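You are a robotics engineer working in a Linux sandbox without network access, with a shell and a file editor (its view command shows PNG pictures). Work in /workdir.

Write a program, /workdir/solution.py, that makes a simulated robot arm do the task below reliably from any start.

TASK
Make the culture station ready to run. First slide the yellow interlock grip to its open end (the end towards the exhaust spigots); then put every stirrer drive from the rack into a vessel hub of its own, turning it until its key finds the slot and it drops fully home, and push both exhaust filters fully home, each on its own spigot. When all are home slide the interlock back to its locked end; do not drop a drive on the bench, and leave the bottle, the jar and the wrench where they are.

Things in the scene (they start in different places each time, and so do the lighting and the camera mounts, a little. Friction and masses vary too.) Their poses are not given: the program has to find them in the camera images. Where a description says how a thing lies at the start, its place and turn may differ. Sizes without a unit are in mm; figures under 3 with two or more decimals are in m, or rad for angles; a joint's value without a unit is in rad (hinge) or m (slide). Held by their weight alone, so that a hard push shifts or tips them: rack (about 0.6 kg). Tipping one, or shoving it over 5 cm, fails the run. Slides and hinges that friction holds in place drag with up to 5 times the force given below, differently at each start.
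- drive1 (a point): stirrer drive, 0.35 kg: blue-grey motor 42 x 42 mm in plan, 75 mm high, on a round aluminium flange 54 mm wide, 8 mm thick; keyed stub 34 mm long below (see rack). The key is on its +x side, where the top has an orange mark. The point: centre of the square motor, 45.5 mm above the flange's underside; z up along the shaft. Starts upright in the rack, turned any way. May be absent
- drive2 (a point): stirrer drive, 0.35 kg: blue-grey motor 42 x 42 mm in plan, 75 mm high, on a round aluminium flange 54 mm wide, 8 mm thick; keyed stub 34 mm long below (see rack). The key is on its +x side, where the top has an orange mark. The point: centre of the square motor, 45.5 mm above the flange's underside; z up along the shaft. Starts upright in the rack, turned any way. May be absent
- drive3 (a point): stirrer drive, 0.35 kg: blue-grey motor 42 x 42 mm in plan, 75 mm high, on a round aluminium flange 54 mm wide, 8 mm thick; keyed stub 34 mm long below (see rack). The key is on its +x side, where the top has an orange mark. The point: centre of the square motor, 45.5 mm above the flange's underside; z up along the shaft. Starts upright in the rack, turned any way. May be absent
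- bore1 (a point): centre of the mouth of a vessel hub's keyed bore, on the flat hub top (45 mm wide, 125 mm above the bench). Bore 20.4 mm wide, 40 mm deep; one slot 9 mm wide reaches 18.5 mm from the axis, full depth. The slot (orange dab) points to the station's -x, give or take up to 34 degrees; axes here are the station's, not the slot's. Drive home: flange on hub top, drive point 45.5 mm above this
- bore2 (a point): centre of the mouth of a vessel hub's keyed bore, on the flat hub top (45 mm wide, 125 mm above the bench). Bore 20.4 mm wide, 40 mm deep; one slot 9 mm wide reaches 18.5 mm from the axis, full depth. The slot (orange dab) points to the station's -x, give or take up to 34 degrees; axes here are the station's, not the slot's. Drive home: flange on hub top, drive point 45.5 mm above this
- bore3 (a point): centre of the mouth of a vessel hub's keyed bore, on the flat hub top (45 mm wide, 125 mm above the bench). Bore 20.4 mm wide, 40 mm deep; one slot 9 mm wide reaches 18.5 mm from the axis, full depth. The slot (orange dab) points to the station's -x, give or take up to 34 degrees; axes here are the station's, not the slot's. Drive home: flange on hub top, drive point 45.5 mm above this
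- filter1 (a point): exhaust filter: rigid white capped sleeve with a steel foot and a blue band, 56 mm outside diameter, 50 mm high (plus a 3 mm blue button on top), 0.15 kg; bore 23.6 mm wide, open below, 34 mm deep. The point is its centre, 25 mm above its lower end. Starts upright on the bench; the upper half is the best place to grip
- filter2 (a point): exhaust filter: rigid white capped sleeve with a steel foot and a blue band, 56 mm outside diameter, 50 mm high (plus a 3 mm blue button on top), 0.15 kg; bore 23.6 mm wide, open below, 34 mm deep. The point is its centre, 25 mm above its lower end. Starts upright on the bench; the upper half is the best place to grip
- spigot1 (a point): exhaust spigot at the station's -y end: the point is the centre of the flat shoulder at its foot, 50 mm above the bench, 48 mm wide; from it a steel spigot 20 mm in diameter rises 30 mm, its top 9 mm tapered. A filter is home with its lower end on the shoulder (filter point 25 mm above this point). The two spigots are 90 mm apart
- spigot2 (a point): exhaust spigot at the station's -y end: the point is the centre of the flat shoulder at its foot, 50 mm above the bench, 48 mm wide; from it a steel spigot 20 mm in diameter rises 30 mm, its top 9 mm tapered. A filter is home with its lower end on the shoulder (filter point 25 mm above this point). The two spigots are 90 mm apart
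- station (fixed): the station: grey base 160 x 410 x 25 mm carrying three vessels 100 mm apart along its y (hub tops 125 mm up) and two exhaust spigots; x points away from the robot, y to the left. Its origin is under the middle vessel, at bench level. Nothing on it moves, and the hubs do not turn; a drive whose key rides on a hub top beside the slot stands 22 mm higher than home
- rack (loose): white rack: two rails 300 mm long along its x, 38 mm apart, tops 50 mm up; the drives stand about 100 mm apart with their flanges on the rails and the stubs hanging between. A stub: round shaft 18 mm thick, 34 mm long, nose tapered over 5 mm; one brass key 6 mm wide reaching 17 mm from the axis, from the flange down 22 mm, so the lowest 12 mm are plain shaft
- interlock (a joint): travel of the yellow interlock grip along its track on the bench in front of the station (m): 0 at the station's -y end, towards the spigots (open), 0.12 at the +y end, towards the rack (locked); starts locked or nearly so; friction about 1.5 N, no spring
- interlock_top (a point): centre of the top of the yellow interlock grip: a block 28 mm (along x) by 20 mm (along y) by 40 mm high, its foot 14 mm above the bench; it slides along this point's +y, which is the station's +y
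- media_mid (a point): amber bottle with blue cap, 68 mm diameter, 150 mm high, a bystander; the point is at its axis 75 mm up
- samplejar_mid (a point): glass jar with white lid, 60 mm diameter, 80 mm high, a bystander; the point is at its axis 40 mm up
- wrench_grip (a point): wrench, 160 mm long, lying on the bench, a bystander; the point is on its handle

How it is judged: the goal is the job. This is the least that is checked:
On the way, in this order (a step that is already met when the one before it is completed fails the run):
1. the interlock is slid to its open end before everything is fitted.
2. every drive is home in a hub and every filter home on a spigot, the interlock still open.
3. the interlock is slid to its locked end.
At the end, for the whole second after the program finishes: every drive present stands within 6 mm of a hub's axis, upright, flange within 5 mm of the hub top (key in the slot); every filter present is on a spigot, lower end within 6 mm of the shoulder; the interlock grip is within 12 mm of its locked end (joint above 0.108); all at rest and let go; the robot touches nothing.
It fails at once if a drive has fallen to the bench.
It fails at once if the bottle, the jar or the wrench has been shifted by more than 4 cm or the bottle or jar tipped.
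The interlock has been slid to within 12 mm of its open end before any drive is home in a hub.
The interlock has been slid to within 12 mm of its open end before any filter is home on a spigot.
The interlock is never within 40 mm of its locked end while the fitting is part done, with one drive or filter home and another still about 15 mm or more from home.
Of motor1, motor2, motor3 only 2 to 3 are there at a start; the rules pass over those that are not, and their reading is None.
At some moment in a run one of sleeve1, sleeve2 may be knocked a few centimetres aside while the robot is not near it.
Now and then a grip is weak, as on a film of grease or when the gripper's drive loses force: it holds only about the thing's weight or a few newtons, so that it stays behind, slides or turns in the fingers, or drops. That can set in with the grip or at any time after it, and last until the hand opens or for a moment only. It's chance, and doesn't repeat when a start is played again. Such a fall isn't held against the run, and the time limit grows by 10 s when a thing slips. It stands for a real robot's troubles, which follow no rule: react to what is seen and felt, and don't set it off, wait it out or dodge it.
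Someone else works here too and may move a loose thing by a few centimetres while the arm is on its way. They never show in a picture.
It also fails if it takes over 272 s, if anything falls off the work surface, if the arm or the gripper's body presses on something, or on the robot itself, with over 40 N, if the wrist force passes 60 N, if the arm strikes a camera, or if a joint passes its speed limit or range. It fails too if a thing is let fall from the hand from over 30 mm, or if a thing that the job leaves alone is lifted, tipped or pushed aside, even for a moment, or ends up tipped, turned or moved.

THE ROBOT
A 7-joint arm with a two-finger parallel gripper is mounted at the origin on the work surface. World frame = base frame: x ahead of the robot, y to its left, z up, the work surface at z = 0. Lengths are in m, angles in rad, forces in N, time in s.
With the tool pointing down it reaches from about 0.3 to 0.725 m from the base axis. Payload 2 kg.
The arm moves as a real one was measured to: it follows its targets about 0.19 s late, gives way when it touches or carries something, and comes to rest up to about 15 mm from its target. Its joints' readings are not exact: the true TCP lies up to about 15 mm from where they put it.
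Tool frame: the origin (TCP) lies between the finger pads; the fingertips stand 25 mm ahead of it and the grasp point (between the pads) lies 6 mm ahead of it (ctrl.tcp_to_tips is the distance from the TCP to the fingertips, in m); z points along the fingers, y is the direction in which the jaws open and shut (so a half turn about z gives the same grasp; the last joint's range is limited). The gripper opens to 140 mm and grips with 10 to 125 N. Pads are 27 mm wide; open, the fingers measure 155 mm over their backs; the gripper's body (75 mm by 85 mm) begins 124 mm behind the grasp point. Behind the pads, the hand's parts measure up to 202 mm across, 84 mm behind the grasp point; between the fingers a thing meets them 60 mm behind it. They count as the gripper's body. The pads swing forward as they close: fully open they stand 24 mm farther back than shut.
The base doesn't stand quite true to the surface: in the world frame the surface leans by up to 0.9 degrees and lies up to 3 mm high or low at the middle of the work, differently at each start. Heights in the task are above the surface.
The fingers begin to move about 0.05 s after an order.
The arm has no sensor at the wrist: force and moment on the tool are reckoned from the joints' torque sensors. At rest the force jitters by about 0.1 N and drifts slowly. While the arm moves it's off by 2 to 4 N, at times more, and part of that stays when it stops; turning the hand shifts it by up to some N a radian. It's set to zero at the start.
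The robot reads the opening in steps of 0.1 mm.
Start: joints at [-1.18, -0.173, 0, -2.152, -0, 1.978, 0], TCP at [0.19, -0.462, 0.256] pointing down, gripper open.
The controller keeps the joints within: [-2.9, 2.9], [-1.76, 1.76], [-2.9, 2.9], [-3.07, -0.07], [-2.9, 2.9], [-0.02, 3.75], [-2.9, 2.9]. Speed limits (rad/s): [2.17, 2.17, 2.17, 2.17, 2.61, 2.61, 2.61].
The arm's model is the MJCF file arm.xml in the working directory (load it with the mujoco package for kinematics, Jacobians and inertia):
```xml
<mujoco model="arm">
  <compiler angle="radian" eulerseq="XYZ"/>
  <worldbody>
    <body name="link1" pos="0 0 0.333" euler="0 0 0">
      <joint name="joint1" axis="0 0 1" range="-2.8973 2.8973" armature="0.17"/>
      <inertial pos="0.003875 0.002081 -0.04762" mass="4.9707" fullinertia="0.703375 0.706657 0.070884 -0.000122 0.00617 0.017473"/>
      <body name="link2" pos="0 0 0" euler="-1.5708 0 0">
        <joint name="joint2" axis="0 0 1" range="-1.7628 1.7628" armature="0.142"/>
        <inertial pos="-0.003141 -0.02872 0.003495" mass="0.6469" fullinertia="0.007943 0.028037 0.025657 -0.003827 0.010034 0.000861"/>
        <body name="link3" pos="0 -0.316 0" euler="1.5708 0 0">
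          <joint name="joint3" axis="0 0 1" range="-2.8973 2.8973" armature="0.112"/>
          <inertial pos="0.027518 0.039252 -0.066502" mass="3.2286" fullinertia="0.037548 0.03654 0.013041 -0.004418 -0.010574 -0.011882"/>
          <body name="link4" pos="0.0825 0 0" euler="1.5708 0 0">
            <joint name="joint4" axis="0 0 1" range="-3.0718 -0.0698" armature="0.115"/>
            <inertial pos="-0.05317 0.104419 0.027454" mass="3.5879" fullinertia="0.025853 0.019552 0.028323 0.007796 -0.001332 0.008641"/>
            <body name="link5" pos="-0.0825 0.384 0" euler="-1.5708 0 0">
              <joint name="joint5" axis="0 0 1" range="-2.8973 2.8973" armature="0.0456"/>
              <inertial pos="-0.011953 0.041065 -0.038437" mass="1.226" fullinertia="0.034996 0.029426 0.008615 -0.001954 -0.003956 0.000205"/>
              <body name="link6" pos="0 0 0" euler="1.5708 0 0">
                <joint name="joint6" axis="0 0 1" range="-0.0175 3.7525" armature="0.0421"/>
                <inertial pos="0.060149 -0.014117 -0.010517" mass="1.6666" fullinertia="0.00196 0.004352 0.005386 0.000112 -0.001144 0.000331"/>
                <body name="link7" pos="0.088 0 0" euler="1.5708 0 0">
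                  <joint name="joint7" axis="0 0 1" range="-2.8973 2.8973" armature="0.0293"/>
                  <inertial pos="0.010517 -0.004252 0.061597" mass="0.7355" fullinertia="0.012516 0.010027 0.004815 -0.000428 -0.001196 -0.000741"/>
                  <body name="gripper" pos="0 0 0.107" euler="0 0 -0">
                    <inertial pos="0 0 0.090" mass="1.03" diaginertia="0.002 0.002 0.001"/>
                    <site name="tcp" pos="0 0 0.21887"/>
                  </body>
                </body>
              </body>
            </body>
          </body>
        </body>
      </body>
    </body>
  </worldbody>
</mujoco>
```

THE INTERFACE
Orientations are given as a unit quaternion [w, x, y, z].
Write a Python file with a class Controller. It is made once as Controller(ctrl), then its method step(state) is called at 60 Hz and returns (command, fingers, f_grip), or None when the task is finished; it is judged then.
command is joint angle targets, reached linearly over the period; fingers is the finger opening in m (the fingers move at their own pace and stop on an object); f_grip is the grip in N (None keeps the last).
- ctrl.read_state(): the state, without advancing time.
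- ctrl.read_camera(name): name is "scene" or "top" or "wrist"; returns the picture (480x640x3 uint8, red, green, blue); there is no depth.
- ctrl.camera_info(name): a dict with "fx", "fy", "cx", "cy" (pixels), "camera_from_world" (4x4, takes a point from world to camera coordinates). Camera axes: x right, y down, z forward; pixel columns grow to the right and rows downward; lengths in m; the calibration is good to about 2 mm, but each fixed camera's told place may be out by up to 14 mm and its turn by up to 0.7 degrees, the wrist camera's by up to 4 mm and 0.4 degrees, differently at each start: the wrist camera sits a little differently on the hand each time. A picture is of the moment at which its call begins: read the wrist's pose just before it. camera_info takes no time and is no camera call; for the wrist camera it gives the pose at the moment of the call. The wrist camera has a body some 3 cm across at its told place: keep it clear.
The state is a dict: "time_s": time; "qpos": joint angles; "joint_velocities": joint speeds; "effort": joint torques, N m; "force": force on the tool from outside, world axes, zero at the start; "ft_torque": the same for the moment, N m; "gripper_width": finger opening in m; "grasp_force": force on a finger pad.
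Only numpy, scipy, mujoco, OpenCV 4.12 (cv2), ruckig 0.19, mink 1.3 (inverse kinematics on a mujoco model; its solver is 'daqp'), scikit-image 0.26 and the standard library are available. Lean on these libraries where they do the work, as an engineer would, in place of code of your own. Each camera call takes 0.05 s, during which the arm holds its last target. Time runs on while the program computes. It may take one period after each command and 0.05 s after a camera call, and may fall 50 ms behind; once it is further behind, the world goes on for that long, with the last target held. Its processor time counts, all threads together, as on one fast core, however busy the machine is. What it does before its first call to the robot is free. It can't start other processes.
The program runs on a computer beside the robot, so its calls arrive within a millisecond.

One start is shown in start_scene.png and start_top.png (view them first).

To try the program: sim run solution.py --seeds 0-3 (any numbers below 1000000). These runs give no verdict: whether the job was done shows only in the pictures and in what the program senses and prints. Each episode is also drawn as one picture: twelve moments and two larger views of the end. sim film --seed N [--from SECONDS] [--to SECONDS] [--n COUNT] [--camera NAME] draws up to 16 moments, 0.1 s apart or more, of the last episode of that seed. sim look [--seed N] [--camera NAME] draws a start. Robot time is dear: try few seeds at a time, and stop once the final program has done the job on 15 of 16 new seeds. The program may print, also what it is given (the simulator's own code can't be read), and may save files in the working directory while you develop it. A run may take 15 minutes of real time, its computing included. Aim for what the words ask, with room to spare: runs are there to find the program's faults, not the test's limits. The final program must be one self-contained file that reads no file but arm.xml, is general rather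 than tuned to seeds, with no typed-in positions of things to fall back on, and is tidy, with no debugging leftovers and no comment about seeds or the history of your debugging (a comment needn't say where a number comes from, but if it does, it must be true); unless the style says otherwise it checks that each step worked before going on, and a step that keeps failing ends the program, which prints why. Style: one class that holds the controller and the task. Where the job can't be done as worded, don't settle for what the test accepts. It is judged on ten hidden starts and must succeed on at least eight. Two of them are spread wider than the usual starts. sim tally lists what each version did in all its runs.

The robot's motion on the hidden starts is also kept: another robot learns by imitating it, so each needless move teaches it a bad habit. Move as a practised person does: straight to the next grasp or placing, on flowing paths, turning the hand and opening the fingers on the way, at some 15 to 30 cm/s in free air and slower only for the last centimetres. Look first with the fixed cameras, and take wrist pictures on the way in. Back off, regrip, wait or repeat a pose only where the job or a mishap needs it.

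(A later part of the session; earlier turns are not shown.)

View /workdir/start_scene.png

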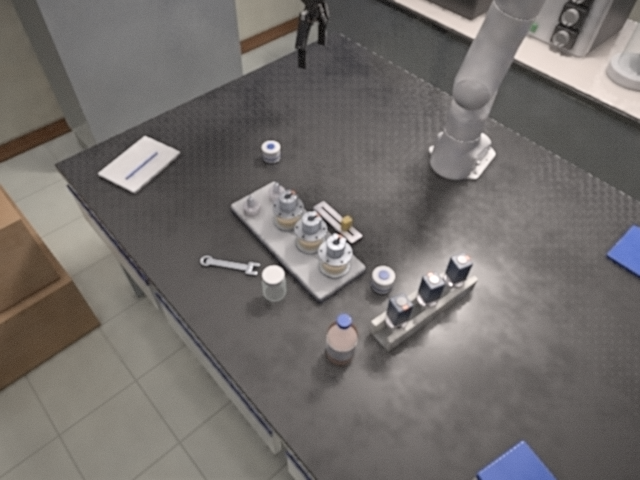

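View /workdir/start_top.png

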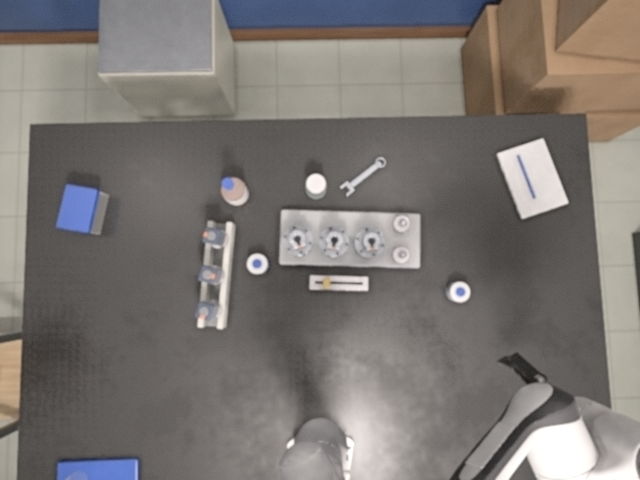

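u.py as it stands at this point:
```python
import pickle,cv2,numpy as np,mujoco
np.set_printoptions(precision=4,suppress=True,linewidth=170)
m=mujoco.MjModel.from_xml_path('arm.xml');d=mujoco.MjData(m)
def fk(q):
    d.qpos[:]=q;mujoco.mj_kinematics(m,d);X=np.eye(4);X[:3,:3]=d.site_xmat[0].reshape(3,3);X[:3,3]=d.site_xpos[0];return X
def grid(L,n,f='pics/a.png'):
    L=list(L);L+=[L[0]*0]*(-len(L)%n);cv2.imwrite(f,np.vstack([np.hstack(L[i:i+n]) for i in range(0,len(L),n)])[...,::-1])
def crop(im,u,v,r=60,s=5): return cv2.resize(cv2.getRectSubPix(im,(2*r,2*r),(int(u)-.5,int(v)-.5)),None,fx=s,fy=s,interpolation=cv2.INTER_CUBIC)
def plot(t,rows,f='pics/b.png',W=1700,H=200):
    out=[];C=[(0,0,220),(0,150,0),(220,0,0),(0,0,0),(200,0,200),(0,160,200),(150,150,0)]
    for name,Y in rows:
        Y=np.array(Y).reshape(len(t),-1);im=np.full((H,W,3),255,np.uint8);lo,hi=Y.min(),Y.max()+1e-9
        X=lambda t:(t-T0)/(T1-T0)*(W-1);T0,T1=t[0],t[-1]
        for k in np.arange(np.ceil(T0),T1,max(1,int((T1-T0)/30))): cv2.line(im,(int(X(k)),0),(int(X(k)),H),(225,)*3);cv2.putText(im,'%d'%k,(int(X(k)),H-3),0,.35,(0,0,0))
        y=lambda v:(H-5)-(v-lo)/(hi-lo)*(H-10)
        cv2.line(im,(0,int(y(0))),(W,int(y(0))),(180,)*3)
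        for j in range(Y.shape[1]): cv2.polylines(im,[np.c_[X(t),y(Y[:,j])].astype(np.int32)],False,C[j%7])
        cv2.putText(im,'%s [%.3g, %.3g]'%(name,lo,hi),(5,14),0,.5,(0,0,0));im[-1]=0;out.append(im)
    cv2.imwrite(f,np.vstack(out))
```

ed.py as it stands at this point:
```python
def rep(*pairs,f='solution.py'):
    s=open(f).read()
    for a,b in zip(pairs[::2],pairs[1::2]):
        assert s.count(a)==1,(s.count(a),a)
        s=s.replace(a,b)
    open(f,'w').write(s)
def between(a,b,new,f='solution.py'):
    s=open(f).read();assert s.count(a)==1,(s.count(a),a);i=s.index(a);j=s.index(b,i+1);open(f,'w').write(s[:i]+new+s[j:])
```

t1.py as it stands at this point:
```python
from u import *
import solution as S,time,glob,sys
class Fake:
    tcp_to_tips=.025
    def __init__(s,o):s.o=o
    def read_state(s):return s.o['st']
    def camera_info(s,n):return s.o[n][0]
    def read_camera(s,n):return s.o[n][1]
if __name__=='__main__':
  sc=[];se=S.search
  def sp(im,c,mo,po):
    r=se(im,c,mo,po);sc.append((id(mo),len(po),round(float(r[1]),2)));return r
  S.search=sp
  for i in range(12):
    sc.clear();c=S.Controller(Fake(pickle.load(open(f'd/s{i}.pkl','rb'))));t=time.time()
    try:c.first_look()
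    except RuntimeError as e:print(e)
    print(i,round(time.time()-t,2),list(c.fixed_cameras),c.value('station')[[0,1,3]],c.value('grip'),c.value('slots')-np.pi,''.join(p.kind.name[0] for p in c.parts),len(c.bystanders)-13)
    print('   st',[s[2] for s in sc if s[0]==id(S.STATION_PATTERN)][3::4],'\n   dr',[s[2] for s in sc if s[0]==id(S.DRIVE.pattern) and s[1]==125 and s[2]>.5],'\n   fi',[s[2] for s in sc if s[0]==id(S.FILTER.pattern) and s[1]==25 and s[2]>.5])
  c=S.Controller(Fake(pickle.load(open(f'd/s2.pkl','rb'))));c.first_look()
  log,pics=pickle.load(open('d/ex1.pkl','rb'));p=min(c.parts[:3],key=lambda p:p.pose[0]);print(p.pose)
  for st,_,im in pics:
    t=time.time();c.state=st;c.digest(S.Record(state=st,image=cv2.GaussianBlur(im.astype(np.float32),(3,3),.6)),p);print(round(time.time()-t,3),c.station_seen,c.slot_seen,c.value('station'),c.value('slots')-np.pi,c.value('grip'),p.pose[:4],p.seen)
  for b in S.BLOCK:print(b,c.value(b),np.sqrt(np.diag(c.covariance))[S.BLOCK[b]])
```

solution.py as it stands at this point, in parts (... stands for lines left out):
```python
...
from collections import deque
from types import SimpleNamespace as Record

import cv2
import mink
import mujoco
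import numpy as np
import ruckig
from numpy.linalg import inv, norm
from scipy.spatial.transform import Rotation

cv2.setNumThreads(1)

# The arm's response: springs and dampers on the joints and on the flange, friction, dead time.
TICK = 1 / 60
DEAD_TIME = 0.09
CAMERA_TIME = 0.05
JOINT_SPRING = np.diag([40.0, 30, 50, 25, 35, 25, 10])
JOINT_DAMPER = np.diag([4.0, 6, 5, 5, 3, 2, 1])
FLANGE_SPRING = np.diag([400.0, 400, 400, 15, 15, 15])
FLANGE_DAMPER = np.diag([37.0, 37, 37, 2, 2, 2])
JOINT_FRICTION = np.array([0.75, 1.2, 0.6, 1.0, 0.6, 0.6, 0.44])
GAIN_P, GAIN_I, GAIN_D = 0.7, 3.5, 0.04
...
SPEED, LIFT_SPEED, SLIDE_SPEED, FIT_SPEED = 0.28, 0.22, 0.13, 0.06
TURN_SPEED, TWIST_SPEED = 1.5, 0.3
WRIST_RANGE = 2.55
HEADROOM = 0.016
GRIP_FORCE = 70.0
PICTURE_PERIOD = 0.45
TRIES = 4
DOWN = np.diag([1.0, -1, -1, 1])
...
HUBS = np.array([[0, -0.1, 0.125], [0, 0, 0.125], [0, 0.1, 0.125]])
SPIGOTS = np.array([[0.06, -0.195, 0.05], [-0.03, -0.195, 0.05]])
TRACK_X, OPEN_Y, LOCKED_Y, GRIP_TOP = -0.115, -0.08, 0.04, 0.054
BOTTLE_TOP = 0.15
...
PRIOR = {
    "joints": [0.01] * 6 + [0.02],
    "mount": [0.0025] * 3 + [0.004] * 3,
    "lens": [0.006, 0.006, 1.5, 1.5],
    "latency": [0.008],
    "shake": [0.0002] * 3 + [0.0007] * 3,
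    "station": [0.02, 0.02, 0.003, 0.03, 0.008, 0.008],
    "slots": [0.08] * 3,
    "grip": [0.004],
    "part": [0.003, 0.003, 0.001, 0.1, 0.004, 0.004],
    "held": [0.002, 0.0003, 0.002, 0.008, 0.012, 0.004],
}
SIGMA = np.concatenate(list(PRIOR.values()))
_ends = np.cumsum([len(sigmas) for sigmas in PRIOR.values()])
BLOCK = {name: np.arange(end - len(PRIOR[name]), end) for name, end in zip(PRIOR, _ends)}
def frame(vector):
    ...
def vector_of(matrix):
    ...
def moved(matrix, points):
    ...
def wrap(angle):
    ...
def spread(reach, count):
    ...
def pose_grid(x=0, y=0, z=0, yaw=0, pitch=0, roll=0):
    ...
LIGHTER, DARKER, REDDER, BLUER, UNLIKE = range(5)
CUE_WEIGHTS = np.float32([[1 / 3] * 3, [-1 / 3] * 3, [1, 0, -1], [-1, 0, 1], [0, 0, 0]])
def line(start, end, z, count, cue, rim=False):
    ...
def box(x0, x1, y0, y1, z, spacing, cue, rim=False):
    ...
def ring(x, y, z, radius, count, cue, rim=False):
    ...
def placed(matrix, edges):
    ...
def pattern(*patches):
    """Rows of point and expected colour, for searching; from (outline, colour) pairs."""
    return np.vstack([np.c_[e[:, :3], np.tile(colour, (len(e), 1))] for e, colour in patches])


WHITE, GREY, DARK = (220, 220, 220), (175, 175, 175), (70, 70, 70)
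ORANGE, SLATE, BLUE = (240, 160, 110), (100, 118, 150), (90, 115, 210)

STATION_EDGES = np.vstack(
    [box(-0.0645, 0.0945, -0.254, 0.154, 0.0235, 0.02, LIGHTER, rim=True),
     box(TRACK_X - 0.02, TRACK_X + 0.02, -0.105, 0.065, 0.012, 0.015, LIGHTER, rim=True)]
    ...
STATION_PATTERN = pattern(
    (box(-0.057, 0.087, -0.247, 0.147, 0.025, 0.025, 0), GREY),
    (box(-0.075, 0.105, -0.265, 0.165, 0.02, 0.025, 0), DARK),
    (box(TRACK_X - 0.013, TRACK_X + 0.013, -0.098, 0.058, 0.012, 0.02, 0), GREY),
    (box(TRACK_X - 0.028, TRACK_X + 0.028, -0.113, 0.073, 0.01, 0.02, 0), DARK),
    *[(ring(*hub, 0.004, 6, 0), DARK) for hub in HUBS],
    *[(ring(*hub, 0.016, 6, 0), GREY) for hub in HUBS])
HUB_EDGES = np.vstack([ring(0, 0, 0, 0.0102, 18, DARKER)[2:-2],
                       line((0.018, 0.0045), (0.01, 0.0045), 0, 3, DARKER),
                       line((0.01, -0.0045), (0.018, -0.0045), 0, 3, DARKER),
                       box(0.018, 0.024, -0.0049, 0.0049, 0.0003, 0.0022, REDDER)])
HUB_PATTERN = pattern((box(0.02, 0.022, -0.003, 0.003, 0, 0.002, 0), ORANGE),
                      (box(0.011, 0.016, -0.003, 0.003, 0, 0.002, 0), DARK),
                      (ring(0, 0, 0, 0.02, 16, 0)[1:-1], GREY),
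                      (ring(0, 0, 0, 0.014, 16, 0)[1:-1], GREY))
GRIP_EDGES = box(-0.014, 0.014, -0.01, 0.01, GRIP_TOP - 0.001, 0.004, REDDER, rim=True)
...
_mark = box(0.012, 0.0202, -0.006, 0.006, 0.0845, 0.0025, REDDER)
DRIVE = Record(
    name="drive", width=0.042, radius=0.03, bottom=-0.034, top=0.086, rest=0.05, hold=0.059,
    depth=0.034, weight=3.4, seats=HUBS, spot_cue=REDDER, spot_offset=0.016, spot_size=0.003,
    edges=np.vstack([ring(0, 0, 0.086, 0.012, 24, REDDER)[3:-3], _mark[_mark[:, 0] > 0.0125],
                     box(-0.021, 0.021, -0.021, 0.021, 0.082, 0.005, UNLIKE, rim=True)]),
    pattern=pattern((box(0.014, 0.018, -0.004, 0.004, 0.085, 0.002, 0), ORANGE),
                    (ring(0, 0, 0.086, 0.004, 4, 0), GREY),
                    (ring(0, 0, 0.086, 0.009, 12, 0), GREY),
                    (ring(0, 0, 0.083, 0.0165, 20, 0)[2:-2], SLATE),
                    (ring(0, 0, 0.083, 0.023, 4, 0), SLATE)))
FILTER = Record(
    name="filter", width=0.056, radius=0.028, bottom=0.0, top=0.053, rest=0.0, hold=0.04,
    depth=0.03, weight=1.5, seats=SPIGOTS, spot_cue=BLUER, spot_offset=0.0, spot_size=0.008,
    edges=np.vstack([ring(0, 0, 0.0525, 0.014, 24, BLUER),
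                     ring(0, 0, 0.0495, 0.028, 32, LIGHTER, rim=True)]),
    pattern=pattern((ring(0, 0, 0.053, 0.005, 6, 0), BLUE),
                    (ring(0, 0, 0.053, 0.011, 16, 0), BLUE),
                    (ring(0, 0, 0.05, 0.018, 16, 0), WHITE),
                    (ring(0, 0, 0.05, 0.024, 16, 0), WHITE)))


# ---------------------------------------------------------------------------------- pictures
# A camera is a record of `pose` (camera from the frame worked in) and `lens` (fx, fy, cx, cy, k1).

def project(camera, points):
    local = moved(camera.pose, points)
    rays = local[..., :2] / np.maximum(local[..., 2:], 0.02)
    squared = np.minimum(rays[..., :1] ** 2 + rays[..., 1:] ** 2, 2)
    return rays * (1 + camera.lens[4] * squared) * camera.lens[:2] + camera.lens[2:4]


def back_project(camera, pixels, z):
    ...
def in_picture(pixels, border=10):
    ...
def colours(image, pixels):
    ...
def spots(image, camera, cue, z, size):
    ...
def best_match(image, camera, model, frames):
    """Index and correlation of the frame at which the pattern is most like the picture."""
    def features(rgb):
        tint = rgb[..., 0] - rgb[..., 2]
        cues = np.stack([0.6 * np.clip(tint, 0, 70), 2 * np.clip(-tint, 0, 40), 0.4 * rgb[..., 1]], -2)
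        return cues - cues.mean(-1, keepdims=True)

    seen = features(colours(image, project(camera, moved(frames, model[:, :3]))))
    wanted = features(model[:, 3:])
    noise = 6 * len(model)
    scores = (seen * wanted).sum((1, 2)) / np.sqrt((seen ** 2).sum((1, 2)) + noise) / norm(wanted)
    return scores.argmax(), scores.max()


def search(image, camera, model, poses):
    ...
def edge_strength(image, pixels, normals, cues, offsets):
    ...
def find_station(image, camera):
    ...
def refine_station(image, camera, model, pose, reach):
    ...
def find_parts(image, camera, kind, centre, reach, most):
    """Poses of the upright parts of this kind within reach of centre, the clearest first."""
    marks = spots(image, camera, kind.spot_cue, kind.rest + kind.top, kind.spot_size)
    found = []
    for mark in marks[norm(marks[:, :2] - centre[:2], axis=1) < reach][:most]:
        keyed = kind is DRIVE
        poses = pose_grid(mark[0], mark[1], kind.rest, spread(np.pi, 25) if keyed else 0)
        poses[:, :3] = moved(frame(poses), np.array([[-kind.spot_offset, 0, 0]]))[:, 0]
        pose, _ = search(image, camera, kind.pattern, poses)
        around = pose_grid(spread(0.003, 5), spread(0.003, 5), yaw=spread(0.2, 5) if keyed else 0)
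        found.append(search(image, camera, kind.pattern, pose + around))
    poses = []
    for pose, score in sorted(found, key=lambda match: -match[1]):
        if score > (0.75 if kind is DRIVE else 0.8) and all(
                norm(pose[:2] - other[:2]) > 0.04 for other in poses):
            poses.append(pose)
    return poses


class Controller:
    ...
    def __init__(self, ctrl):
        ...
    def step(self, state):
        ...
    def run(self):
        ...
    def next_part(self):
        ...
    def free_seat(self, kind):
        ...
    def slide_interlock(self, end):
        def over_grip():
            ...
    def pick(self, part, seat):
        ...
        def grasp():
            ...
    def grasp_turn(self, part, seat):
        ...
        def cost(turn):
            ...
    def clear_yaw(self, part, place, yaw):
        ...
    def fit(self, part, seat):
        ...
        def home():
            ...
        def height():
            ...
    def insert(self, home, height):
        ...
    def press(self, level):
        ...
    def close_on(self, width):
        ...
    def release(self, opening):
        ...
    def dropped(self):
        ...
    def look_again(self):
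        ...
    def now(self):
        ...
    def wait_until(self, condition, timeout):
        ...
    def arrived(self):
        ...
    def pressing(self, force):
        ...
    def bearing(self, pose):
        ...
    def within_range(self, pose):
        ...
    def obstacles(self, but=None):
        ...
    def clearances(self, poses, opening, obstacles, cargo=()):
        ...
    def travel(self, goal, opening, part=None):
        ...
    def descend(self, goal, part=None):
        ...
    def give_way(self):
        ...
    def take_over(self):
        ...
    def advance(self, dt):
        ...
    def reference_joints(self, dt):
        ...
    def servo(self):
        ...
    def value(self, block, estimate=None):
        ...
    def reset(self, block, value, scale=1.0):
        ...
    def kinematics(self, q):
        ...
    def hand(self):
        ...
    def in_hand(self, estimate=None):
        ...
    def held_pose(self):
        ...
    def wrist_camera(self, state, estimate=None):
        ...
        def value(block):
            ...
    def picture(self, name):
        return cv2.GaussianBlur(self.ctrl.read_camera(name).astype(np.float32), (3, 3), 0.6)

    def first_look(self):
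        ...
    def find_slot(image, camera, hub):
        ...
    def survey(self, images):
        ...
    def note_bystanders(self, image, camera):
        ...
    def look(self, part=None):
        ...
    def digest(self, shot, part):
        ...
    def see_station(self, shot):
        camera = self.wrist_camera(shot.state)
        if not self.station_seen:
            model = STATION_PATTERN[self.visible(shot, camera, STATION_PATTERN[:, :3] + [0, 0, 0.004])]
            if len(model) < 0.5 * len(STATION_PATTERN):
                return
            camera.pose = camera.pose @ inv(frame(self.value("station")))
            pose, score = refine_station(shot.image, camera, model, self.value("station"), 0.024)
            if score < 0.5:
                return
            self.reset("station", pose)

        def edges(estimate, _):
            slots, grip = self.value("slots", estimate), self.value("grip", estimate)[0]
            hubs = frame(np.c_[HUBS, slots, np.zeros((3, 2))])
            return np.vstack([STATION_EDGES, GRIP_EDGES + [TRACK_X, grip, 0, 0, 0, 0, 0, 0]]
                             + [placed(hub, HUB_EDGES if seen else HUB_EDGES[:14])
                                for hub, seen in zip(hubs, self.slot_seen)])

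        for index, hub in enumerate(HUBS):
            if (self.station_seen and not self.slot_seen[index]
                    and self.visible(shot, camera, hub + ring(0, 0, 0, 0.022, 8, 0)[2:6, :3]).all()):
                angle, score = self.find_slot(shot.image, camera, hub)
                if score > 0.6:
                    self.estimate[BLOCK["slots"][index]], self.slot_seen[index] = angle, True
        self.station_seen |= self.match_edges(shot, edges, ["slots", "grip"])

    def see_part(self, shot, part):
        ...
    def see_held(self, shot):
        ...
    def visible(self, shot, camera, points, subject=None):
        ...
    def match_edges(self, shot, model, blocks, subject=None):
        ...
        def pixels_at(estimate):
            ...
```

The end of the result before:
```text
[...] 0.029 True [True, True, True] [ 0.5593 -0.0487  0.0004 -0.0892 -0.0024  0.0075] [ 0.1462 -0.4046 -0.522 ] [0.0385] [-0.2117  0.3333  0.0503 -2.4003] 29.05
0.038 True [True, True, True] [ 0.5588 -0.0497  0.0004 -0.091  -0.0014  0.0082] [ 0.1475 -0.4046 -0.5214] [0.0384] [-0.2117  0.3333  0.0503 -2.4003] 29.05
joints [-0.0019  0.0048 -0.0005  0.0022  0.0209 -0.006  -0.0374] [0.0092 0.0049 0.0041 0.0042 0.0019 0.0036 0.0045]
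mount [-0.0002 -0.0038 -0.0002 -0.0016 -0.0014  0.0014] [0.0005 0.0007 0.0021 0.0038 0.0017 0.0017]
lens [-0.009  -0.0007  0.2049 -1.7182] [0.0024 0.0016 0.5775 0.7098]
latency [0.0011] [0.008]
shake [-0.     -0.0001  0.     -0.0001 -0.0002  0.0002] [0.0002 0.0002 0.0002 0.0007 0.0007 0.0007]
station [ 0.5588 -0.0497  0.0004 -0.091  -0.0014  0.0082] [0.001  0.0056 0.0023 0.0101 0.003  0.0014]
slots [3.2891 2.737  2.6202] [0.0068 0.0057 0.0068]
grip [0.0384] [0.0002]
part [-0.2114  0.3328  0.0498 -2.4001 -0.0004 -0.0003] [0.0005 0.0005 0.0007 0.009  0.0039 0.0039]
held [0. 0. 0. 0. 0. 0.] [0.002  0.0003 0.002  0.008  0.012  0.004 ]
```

```bash
cd /workdir; export OMP_NUM_THREADS=1 OPENBLAS_NUM_THREADS=1; cat > v8.py <<'E'
from u import *
C=[(112,258),(50,258),(84,265),(85,230),(55,288),(38,285),(52,260),(150,275),(140,268),(80,262),(92,280),(94,240)]
L=[]
for i,(u,v) in enumerate(C):
    im=pickle.load(open(f'd/s{i}.pkl','rb'))['top'][1];u=int(u/1.6+150);v=int(v/1.6+110);L.append(cv2.resize(im[v-60:v+60,u-18:u+25],None,fx=7,fy=7,interpolation=cv2.INTER_CUBIC))
grid(L,6)
E
python v8.py
```

View /workdir/pics/a.png

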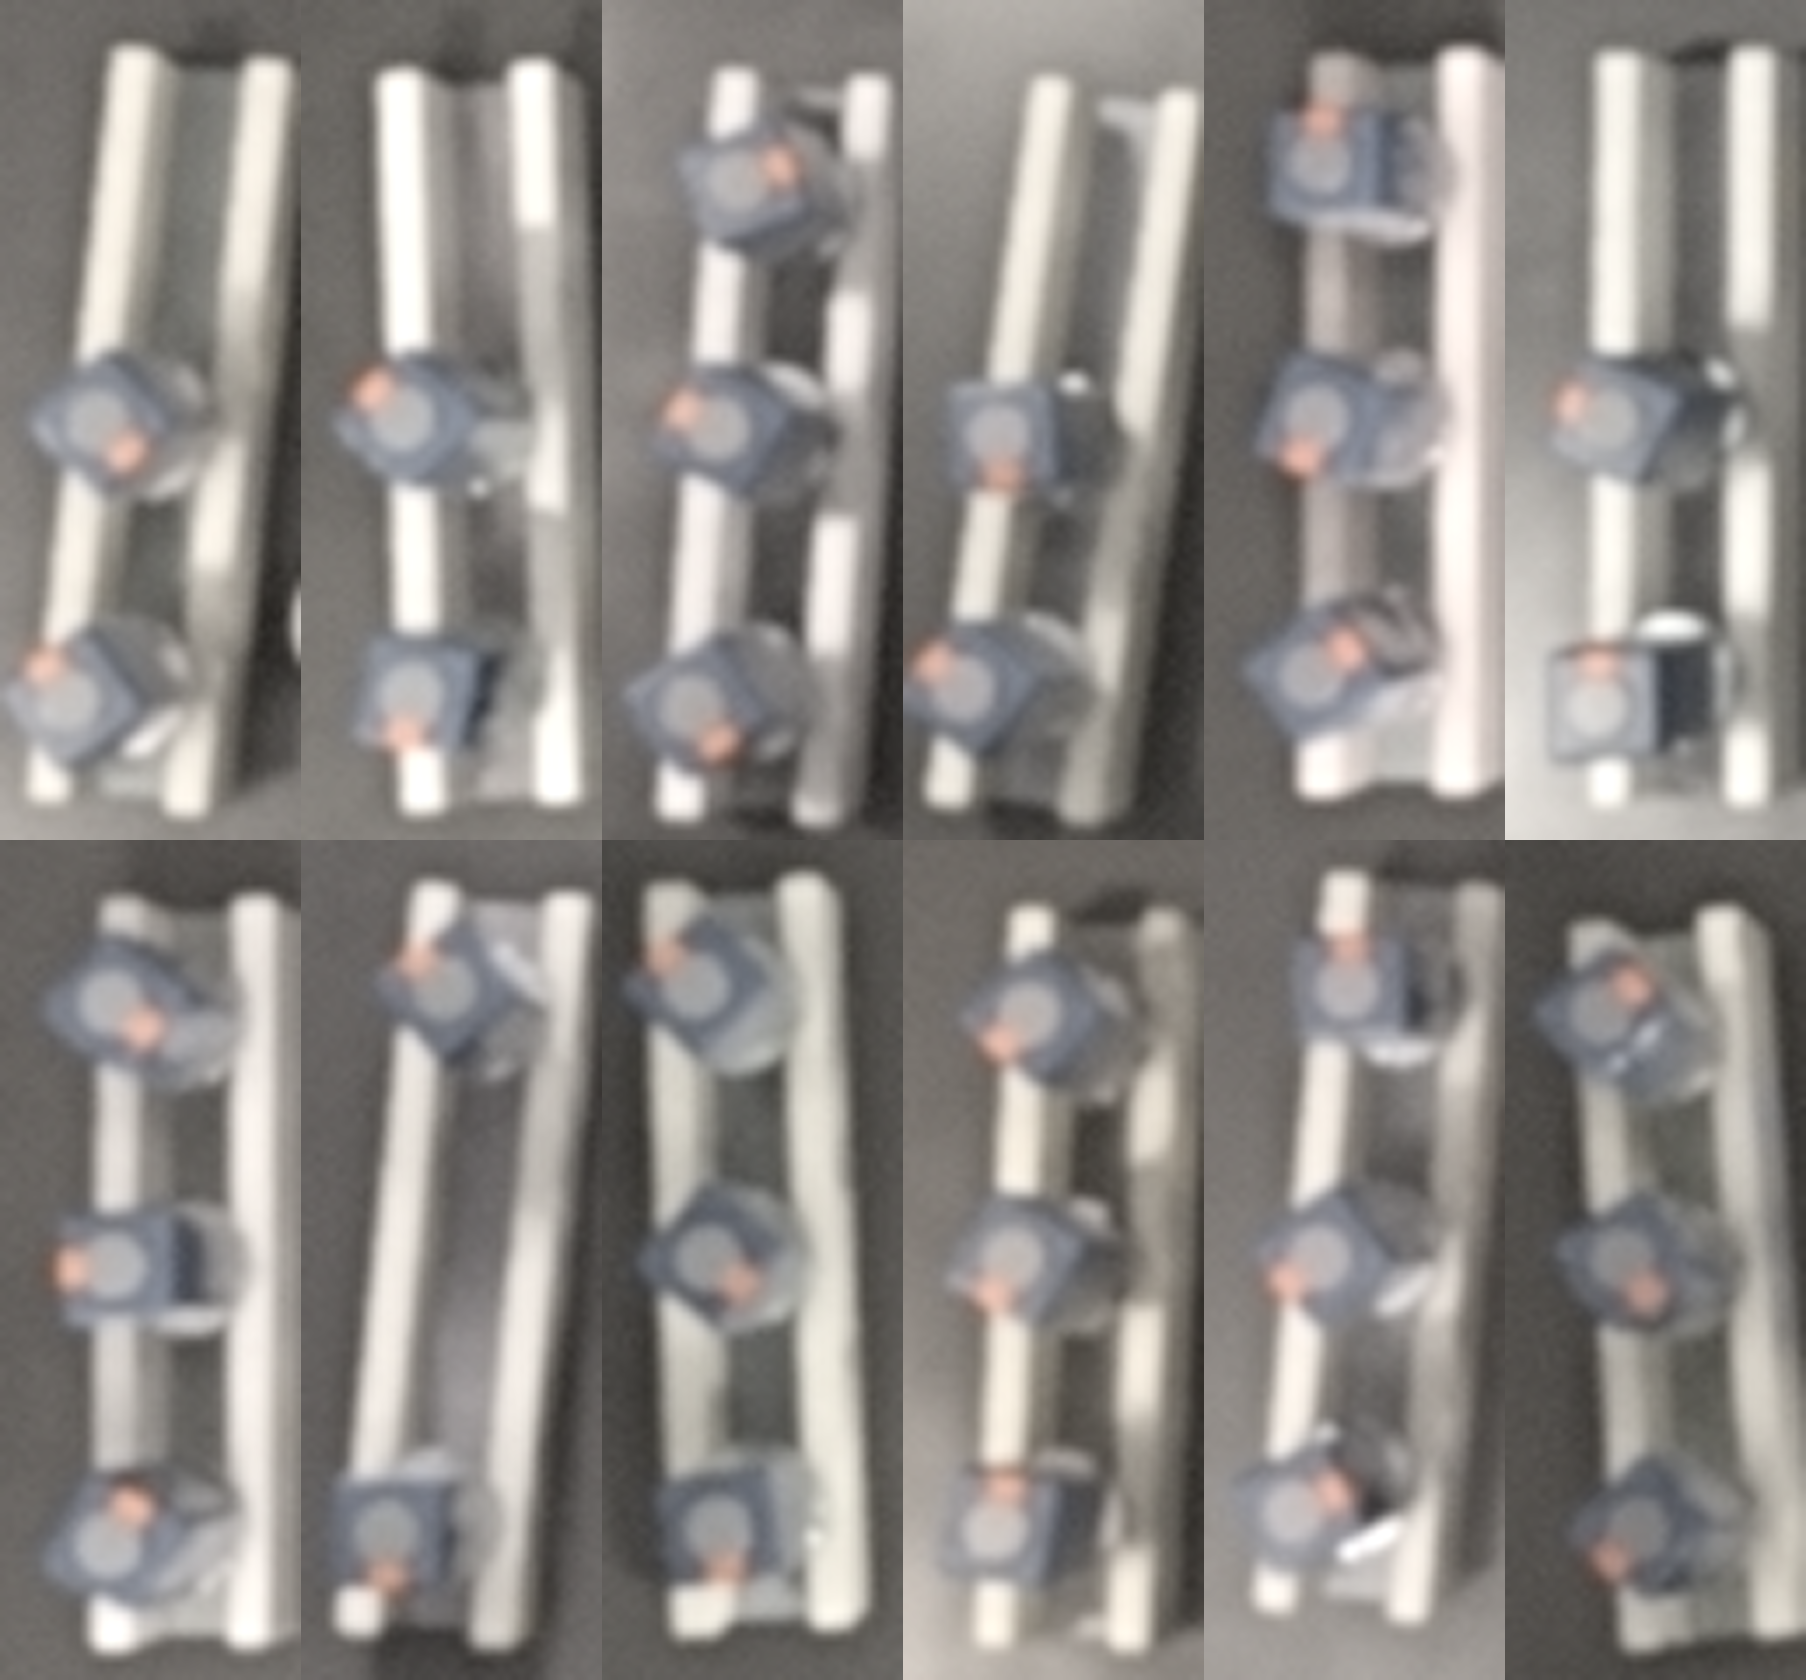

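```bash
cd /workdir; export OMP_NUM_THREADS=1 OPENBLAS_NUM_THREADS=1; python - <<'E'
from ed import *
rep('''        return cv2.GaussianBlur(self.ctrl.read_camera(name).astype(np.float32), (3, 3), 0.6)
''','''        return developed(self.ctrl.read_camera(name))
''','''def project(camera''','''def developed(raw):
    """The picture smoothed a little and balanced so that the bench is a neutral grey."""
    sample = raw[60:300:8, 100:540:8].reshape(-1, 3) + 1.0
    cast = np.median(sample / sample.mean(1, keepdims=True), axis=0)
    image = cv2.transform(raw.astype(np.float32), np.diag(1 / cast))
    return cv2.GaussianBlur(np.minimum(image, np.float32(250 / cast.max())), (3, 3), 0.6)


def project(camera''','''    wanted = features(model[:, 3:])
''','''    blur = 1.1 * moved(camera.pose @ frames[0], model[:1, :3])[0, 2] / camera.lens[0]
    mixing = np.exp(-0.5 * (cdist(model[:, :3], model[:, :3]) / blur) ** 2)
    wanted = features(mixing @ model[:, 3:] / mixing.sum(1, keepdims=True))
''','from scipy.spatial.t','from scipy.spatial.distance import cdist\nfrom scipy.spatial.t','(0.75 if kind is DRIVE else 0.8)','(0.66 if kind is DRIVE else 0.87)')
E
sed -i 's/cv2.GaussianBlur(im.astype(np.float32),(3,3),.6)/S.developed(im)/' t1.py; python t1.py | head -50
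cat > mk.py <<'E'
s=open('solution.py').read()
s+='''

import pickle, builtins, traceback
_B=Controller
class Controller(_B):
    def __init__(s,ctrl):
        s.L=[];s.P=[];s.raw={};s.msg=[];s.F=[]
        def pr(*a): builtins.print('%.1f'%s.now,*a);s.msg.append((s.now,a))
        globals()['print']=pr
        super().__init__(ctrl)
    def picture(s,n):
        s.raw[n]=s.ctrl.read_camera(n)
        if n!='wrist': s.F.append((s.now,n,s.ctrl.camera_info(n),s.raw[n]))
        return developed(s.raw[n])
    def digest(s,shot,part):
        snap=pickle.dumps(dict(estimate=s.estimate,covariance=s.covariance,station_seen=s.station_seen,slot_seen=s.slot_seen,bystanders=s.bystanders,mount=s.mount,lens=s.lens,
            parts=[dict(vars(p),kind=p.kind.name,held=p is s.held,tgt=p is part) for p in s.parts]))
        s.res=[];super().digest(shot,part);s.P.append((shot.state,s.raw['wrist'],snap,s.estimate.copy(),s.res))
    def match_edges(s,shot,model,blocks,subject=None):
        r=super().match_edges(shot,model,blocks,subject);s.res.append((blocks[0],bool(r)));return r
    def insert(s,home,height):
        t=s.now;yield from super().insert(home,height)
        if s.held: print('insert',s.held.kind.name,'%.1fs h=%.1f'%(s.now-t,height()*1e3),'off',((s.hand()-s.within_range(home()))*1e3).round(0),'F',s.state['force'].round(0))
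    def step(s,st):
        try: r=super().step(st)
        except Exception: builtins.print(traceback.format_exc());r=None
        if r is None:
            f='d/run_%d.pkl'%int(s.F[0][3].sum());builtins.print('FILE',f);pickle.dump((s.L,s.P,s.F,s.msg),open(f,'wb'))
        else: s.L.append((st,r[0],r[1],s.motion[0].copy(),s.hand(),s.yielding))
        return r
'''
open('dev.py','w').write(s)
E
cat > go.sh <<'E'
python mk.py; sim run dev.py --seeds $1 > out.txt 2>&1; cat out.txt >> all.txt
awk '/^seed [0-9]+:/{s=$2;sub(":","",s)} /FILE/{print $2,"d/r" s ".pkl"}' out.txt | xargs -r -n2 mv; grep -v FILE out.txt | sed 's/peaks (forces[^)]*)//'
E
time sh go.sh 2
```

```text
0 0.32 ['top', 'scene'] [ 0.6111 -0.0907 -0.1047] [0.037] [-0.35 -0.6   0.35] ddff 3
   st [0.94, 0.17, 0.2, 0.84, 0.2, 0.16] 
   dr [0.77, 0.75, 0.83, 0.84] 
   fi [0.98, 0.98, 0.52, 0.97, 0.95, 0.51]
1 0.29 ['top', 'scene'] [0.6031 0.0876 0.0944] [0.0192] [-0.1   0.05 -0.05] ddff 4
   st [0.92, 0.23, 0.12, 0.71, 0.15, 0.19] 
   dr [0.76, 0.75, 0.8, 0.81] 
   fi [0.98, 0.97, 0.52, 0.58, 0.51, 0.96, 0.93]
2 0.31 ['top', 'scene'] [ 0.5698 -0.0414 -0.0777] [0.0382] [ 0.25 -0.35 -0.55] dddff 4
   st [0.93, 0.15, 0.15, 0.76, 0.17, 0.2] 
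   dr [0.8, 0.76, 0.81, 0.81, 0.83, 0.86] 
   fi [0.6, 0.98, 0.98, 0.52, 0.98, 0.59, 0.54, 0.62, 0.96]
3 0.31 ['top', 'scene'] [ 0.5943 -0.0295  0.015 ] [0.0207] [ 0.5  -0.05 -0.45] ddff 5
   st [0.92, 0.2, 0.18, 0.7, 0.23, 0.16] 
   dr [0.78, 0.76, 0.83, 0.85] 
   fi [0.74, 0.98, 0.98, 0.59, 0.98, 0.56, 0.65, 0.93]
4 0.35 ['top', 'scene'] [ 0.5437  0.0476 -0.0927] [0.0364] [-0.2  0.  -0.3] dddff 4
   st [0.9, 0.19, 0.2, 0.7, 0.25, 0.23] 
   dr [0.78, 0.77, 0.77, 0.76, 0.62, 0.7] 
   fi [0.6, 0.98, 0.98, 0.69, 0.68, 0.94, 0.9]
5 0.35 ['top', 'scene'] [ 0.5627  0.0606 -0.0524] [0.0241] [ 0.3  -0.15 -0.4 ] ddff 3
   st [0.92, 0.17, 0.24, 0.73, 0.17, 0.2] 
   dr [0.72, 0.76, 0.86, 0.83] 
   fi [0.61, 0.98, 0.98, 0.98, 0.96]
6 0.34 ['top', 'scene'] [ 0.6095 -0.0072 -0.027 ] [0.0144] [ 0.35  0.4  -0.25] dddff 5
   st [0.93, 0.29, 0.17, 0.81, 0.25, 0.18] 
   dr [0.75, 0.74, 0.76, 0.65, 0.78, 0.56] 
   fi [0.99, 0.99, 0.57, 0.57, 0.56, 0.97, 0.94]
7 0.3 ['top', 'scene'] [ 0.5616 -0.1064 -0.0494] [0.0403] [ 0.05 -0.2   0.35] ddff 4
   st [0.93, 0.15, 0.2, 0.73, 0.27, 0.13] 
   dr [0.77, 0.74, 0.84, 0.82] 
   fi [0.97, 0.98, 0.58, 0.97, 0.53, 0.94, 0.66]
8 0.36 ['top', 'scene'] [ 0.5716 -0.1109  0.0494] [0.0221] [ 0.   -0.25 -0.1 ] dddff 4
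   st [0.91, 0.17, 0.27, 0.62, 0.17, 0.23] 
   dr [0.71, 0.71, 0.71, 0.74, 0.74, 0.73] 
   fi [0.67, 0.99, 0.98, 0.56, 0.61, 0.57, 0.58, 0.93, 0.9]
9 0.29 ['top'] [ 0.6217 -0.0199  0.0584] [0.0231] [ 0.25 -0.6   0.45] dddff 3
   st [0.92, 0.16, 0.14, 0.42, 0.19, 0.21] 
   dr [0.74, 0.77, 0.76] 
   fi [0.68, 0.99, 0.98, 0.53, 0.51]
10 0.31 ['top', 'scene'] [ 0.5431 -0.0554 -0.0777] [0.0192] [ 0.65 -0.15  0.55] dddff 4
   st [0.9, 0.22, 0.14, 0.76, 0.23, 0.17] 
   dr [0.76, 0.74, 0.77, 0.82, 0.72, 0.78] 
   fi [0.61, 0.98, 0.98, 0.52, 0.97, 0.95]
11 0.31 ['top', 'scene'] [ 0.6035 -0.0313 -0.0927] [0.0319] [ 0.35  0.05 -0.4 ] dddff 3
   st [0.91, 0.17, 0.1, 0.76, 0.21, 0.19] 
   dr [0.7, 0.72, 0.73, 0.71, 0.73, 0.76] 
   fi [0.56, 0.98, 0.97, 0.6, 0.54, 0.55, 0.95, 0.91, 0.51, 0.51]
[-0.2094  0.3334  0.05   -2.4562  0.      0.    ]
0.017 False [False, False, False] [ 0.5698 -0.0414  0.     -0.0777  0.      0.    ] [ 0.25 -0.35 -0.55] [0.0382] [-0.2094  0.3334  0.05   -2.4562] -inf
seed 2: ran (3.68 s, 0.16 s of it while the program computed)
  : {'wrist_N': 2.17, 'joint_speed': 0.36}; upsets: ['sleeve1 was moved 19 mm at 2.1 s']
  printed:
    2.4 Stopped: the wrist camera does not find the station.
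seed 2 drawn, picture: /workdir/pics/film_27_2.png
1 run

real	0m22.875s
user	0m0.104s
sys	0m0.044s
```

```bash
cd /workdir; export OMP_NUM_THREADS=1 OPENBLAS_NUM_THREADS=1; sed -i 's/(0.66 if kind is DRIVE/(0.6 if kind is DRIVE/' solution.py
cat > rp.py <<'E'
# replay: rp.py seed t0 t1 [step] -> overlays of the fitted models
from u import *
import solution as S,sys,time
from t1 import Fake
def load(seed): return pickle.load(open(f'd/r{seed}.pkl','rb'))
def restore(c,snap):
    D=pickle.loads(snap);ps=D.pop('parts');vars(c).update(D);c.parts=[];c.held=tgt=None
    for p in ps:
        r=S.Record(**p);r.kind=getattr(S,p['kind'].upper());c.parts.append(r)
        if p['held']:c.held=r
        if p['tgt']:tgt=r
    return tgt
class C(S.Controller):
    def match_edges(s,shot,model,blocks,subject=None):
        r=super().match_edges(shot,model,blocks,subject);cam=s.wrist_camera(shot.state);e=model(s.estimate,cam)
        f=np.cross(e[:,3:6],np.linalg.inv(cam.pose)[:3,3]-e[:,:3])[:,2]>0;u=s.visible(shot,cam,e[:,:3],subject)&(f|(e[:,7]==0))
        s.ov.append((S.project(cam,e[u,:3]),r,blocks[0]));return r
if __name__=='__main__':
    L,P,F,msg=load(sys.argv[1]);t0,t1=map(float,sys.argv[2:4]);c=C(Fake(pickle.load(open('d/s0.pkl','rb'))));out=[]
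    for st,raw,snap,est,res in [p for p in P if t0<=p[0]['time_s']<=t1][::int((sys.argv+[1])[4])]:
        tgt=restore(c,snap);c.state=st;c.ov=[];t=time.time();c.digest(S.Record(state=st,image=S.developed(raw)),tgt)
        print('%.2f %.0fms'%(st['time_s'],1e3*(time.time()-t)),[(o[2],len(o[0]),int(o[1])) for o in c.ov],'hand',(c.hand()*1e3).round(0),*(['held',(c.value('held')*1e3).round(1)] if c.held else ['part',(tgt.pose[:4]*1e3).round(1)] if tgt else ['grip',c.value('grip')]))
        im=cv2.resize(raw[:420],None,fx=1,fy=1)
        for p,r,_ in c.ov:
            for a in p:cv2.circle(im,tuple(np.round(a).astype(int)),1,(0,255,0) if r else (255,0,0),-1)
        cv2.putText(im,'%.2f'%st['time_s'],(5,20),0,.6,(255,255,0),2);out.append(im)
    grid(out[:12],3)
E
python rp.py 2 0 5
```

View /workdir/pics/a.png

```text
0.28 28ms [] hand [ -344.  -449.   256. -1099.    -1.    -0.] grip [0.0394]
0.81 16ms [] hand [-304. -387.  256. -912.    2.   -0.] grip [0.0394]
1.32 8ms [] hand [-246. -242.  240. -624.   -0.   -1.] grip [0.0394]
1.86 7ms [] hand [-182.  -93.  174. -324.   -1.   -1.] grip [0.0394]
2.31 9ms [] hand [-129.   24.  125.  -70.   -3.    0.] grip [0.0394]
```

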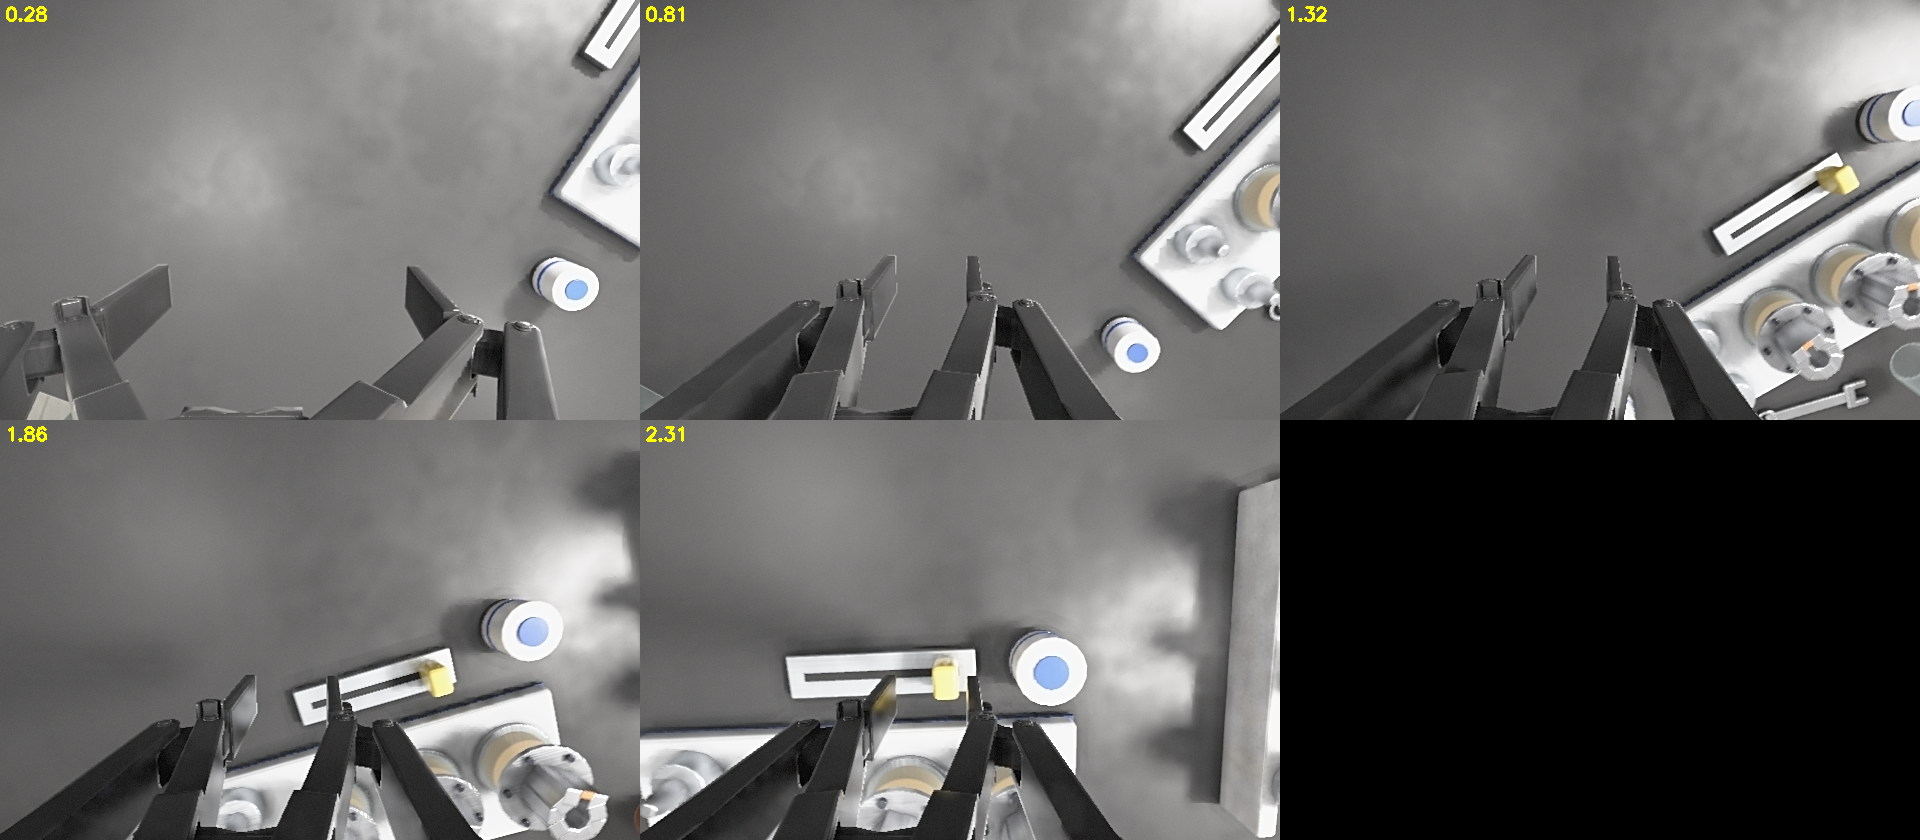

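```bash
cd /workdir; export OMP_NUM_THREADS=1 OPENBLAS_NUM_THREADS=1; python - <<'E'
from ed import *
rep('< 0.5 * len(STATION_PATTERN)','< 0.3 * len(STATION_PATTERN)','''0.012, 0.015, LIGHTER, rim=True)]''','''0.012, 0.012, LIGHTER, rim=True),
     box(TRACK_X - 0.004, TRACK_X + 0.004, -0.09, 0.05, 0.0125, 0.012, DARKER)]''')
E
python rp.py 2 0 5; time sh go.sh 2
```

```text
0.28 13ms [] hand [ -344.  -449.   256. -1099.    -1.    -0.] grip [0.0394]
0.81 9ms [] hand [-304. -387.  256. -912.    2.   -0.] grip [0.0394]
1.32 49ms [('slots', 70, 1)] hand [-235. -230.  245. -591.   -3.    2.] grip [0.0388]
1.86 7ms [] hand [-182.  -93.  174. -324.   -1.   -1.] grip [0.0394]
2.31 10ms [] hand [-129.   24.  125.  -70.   -3.    0.] grip [0.0394]
seed 2: stopped at 36.39 s: the program stopped with an error, or used up its computing time (36.39 s, 0.24 s of it while the program computed)
  : {'wrist_N': 21.38, 'joint_speed': 0.79}; upsets: ['sleeve1 was moved 19 mm at 2.1 s']
  printed:
    Exception ignored in: <_io.BufferedWriter name='d/run_109053894.pkl'>
    Traceback (most recent call last):
      File "/workdir/dev.py", line 1051, in step
    OSError: [Errno 27] File too large
    Traceback (most recent call last):
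      File "/workdir/dev.py", line 1051, in step
    OSError: [Errno 27] File too large
    11.1 insert drive 1.2s h=-0.2 off [ 1. -0. -0. -3.  1. -0.] F [-4. -0.  3.]
    13.5 The drive is not where it was; looking for it.
    18.9 The drive slips; gripping it again.
    24.0 insert drive 1.2s h=-0.8 off [ 1.  0. -1. -0. -2. -1.] F [-2.  1.  5.]
    26.6 The drive is not where it was; looking for it.
    30.4 The drive is not where it was; looking for it.
    34.3 The drive is not where it was; looking for it.
    36.3 Stopped: a drive is not home after 4 tries.
seed 2 drawn, picture: /workdir/pics/film_28_2.png
1 run
mv: 'd/r2.pkl' and 'd/r2.pkl' are the same file

real	3m19.448s
user	0m0.096s
sys	0m0.056s
```

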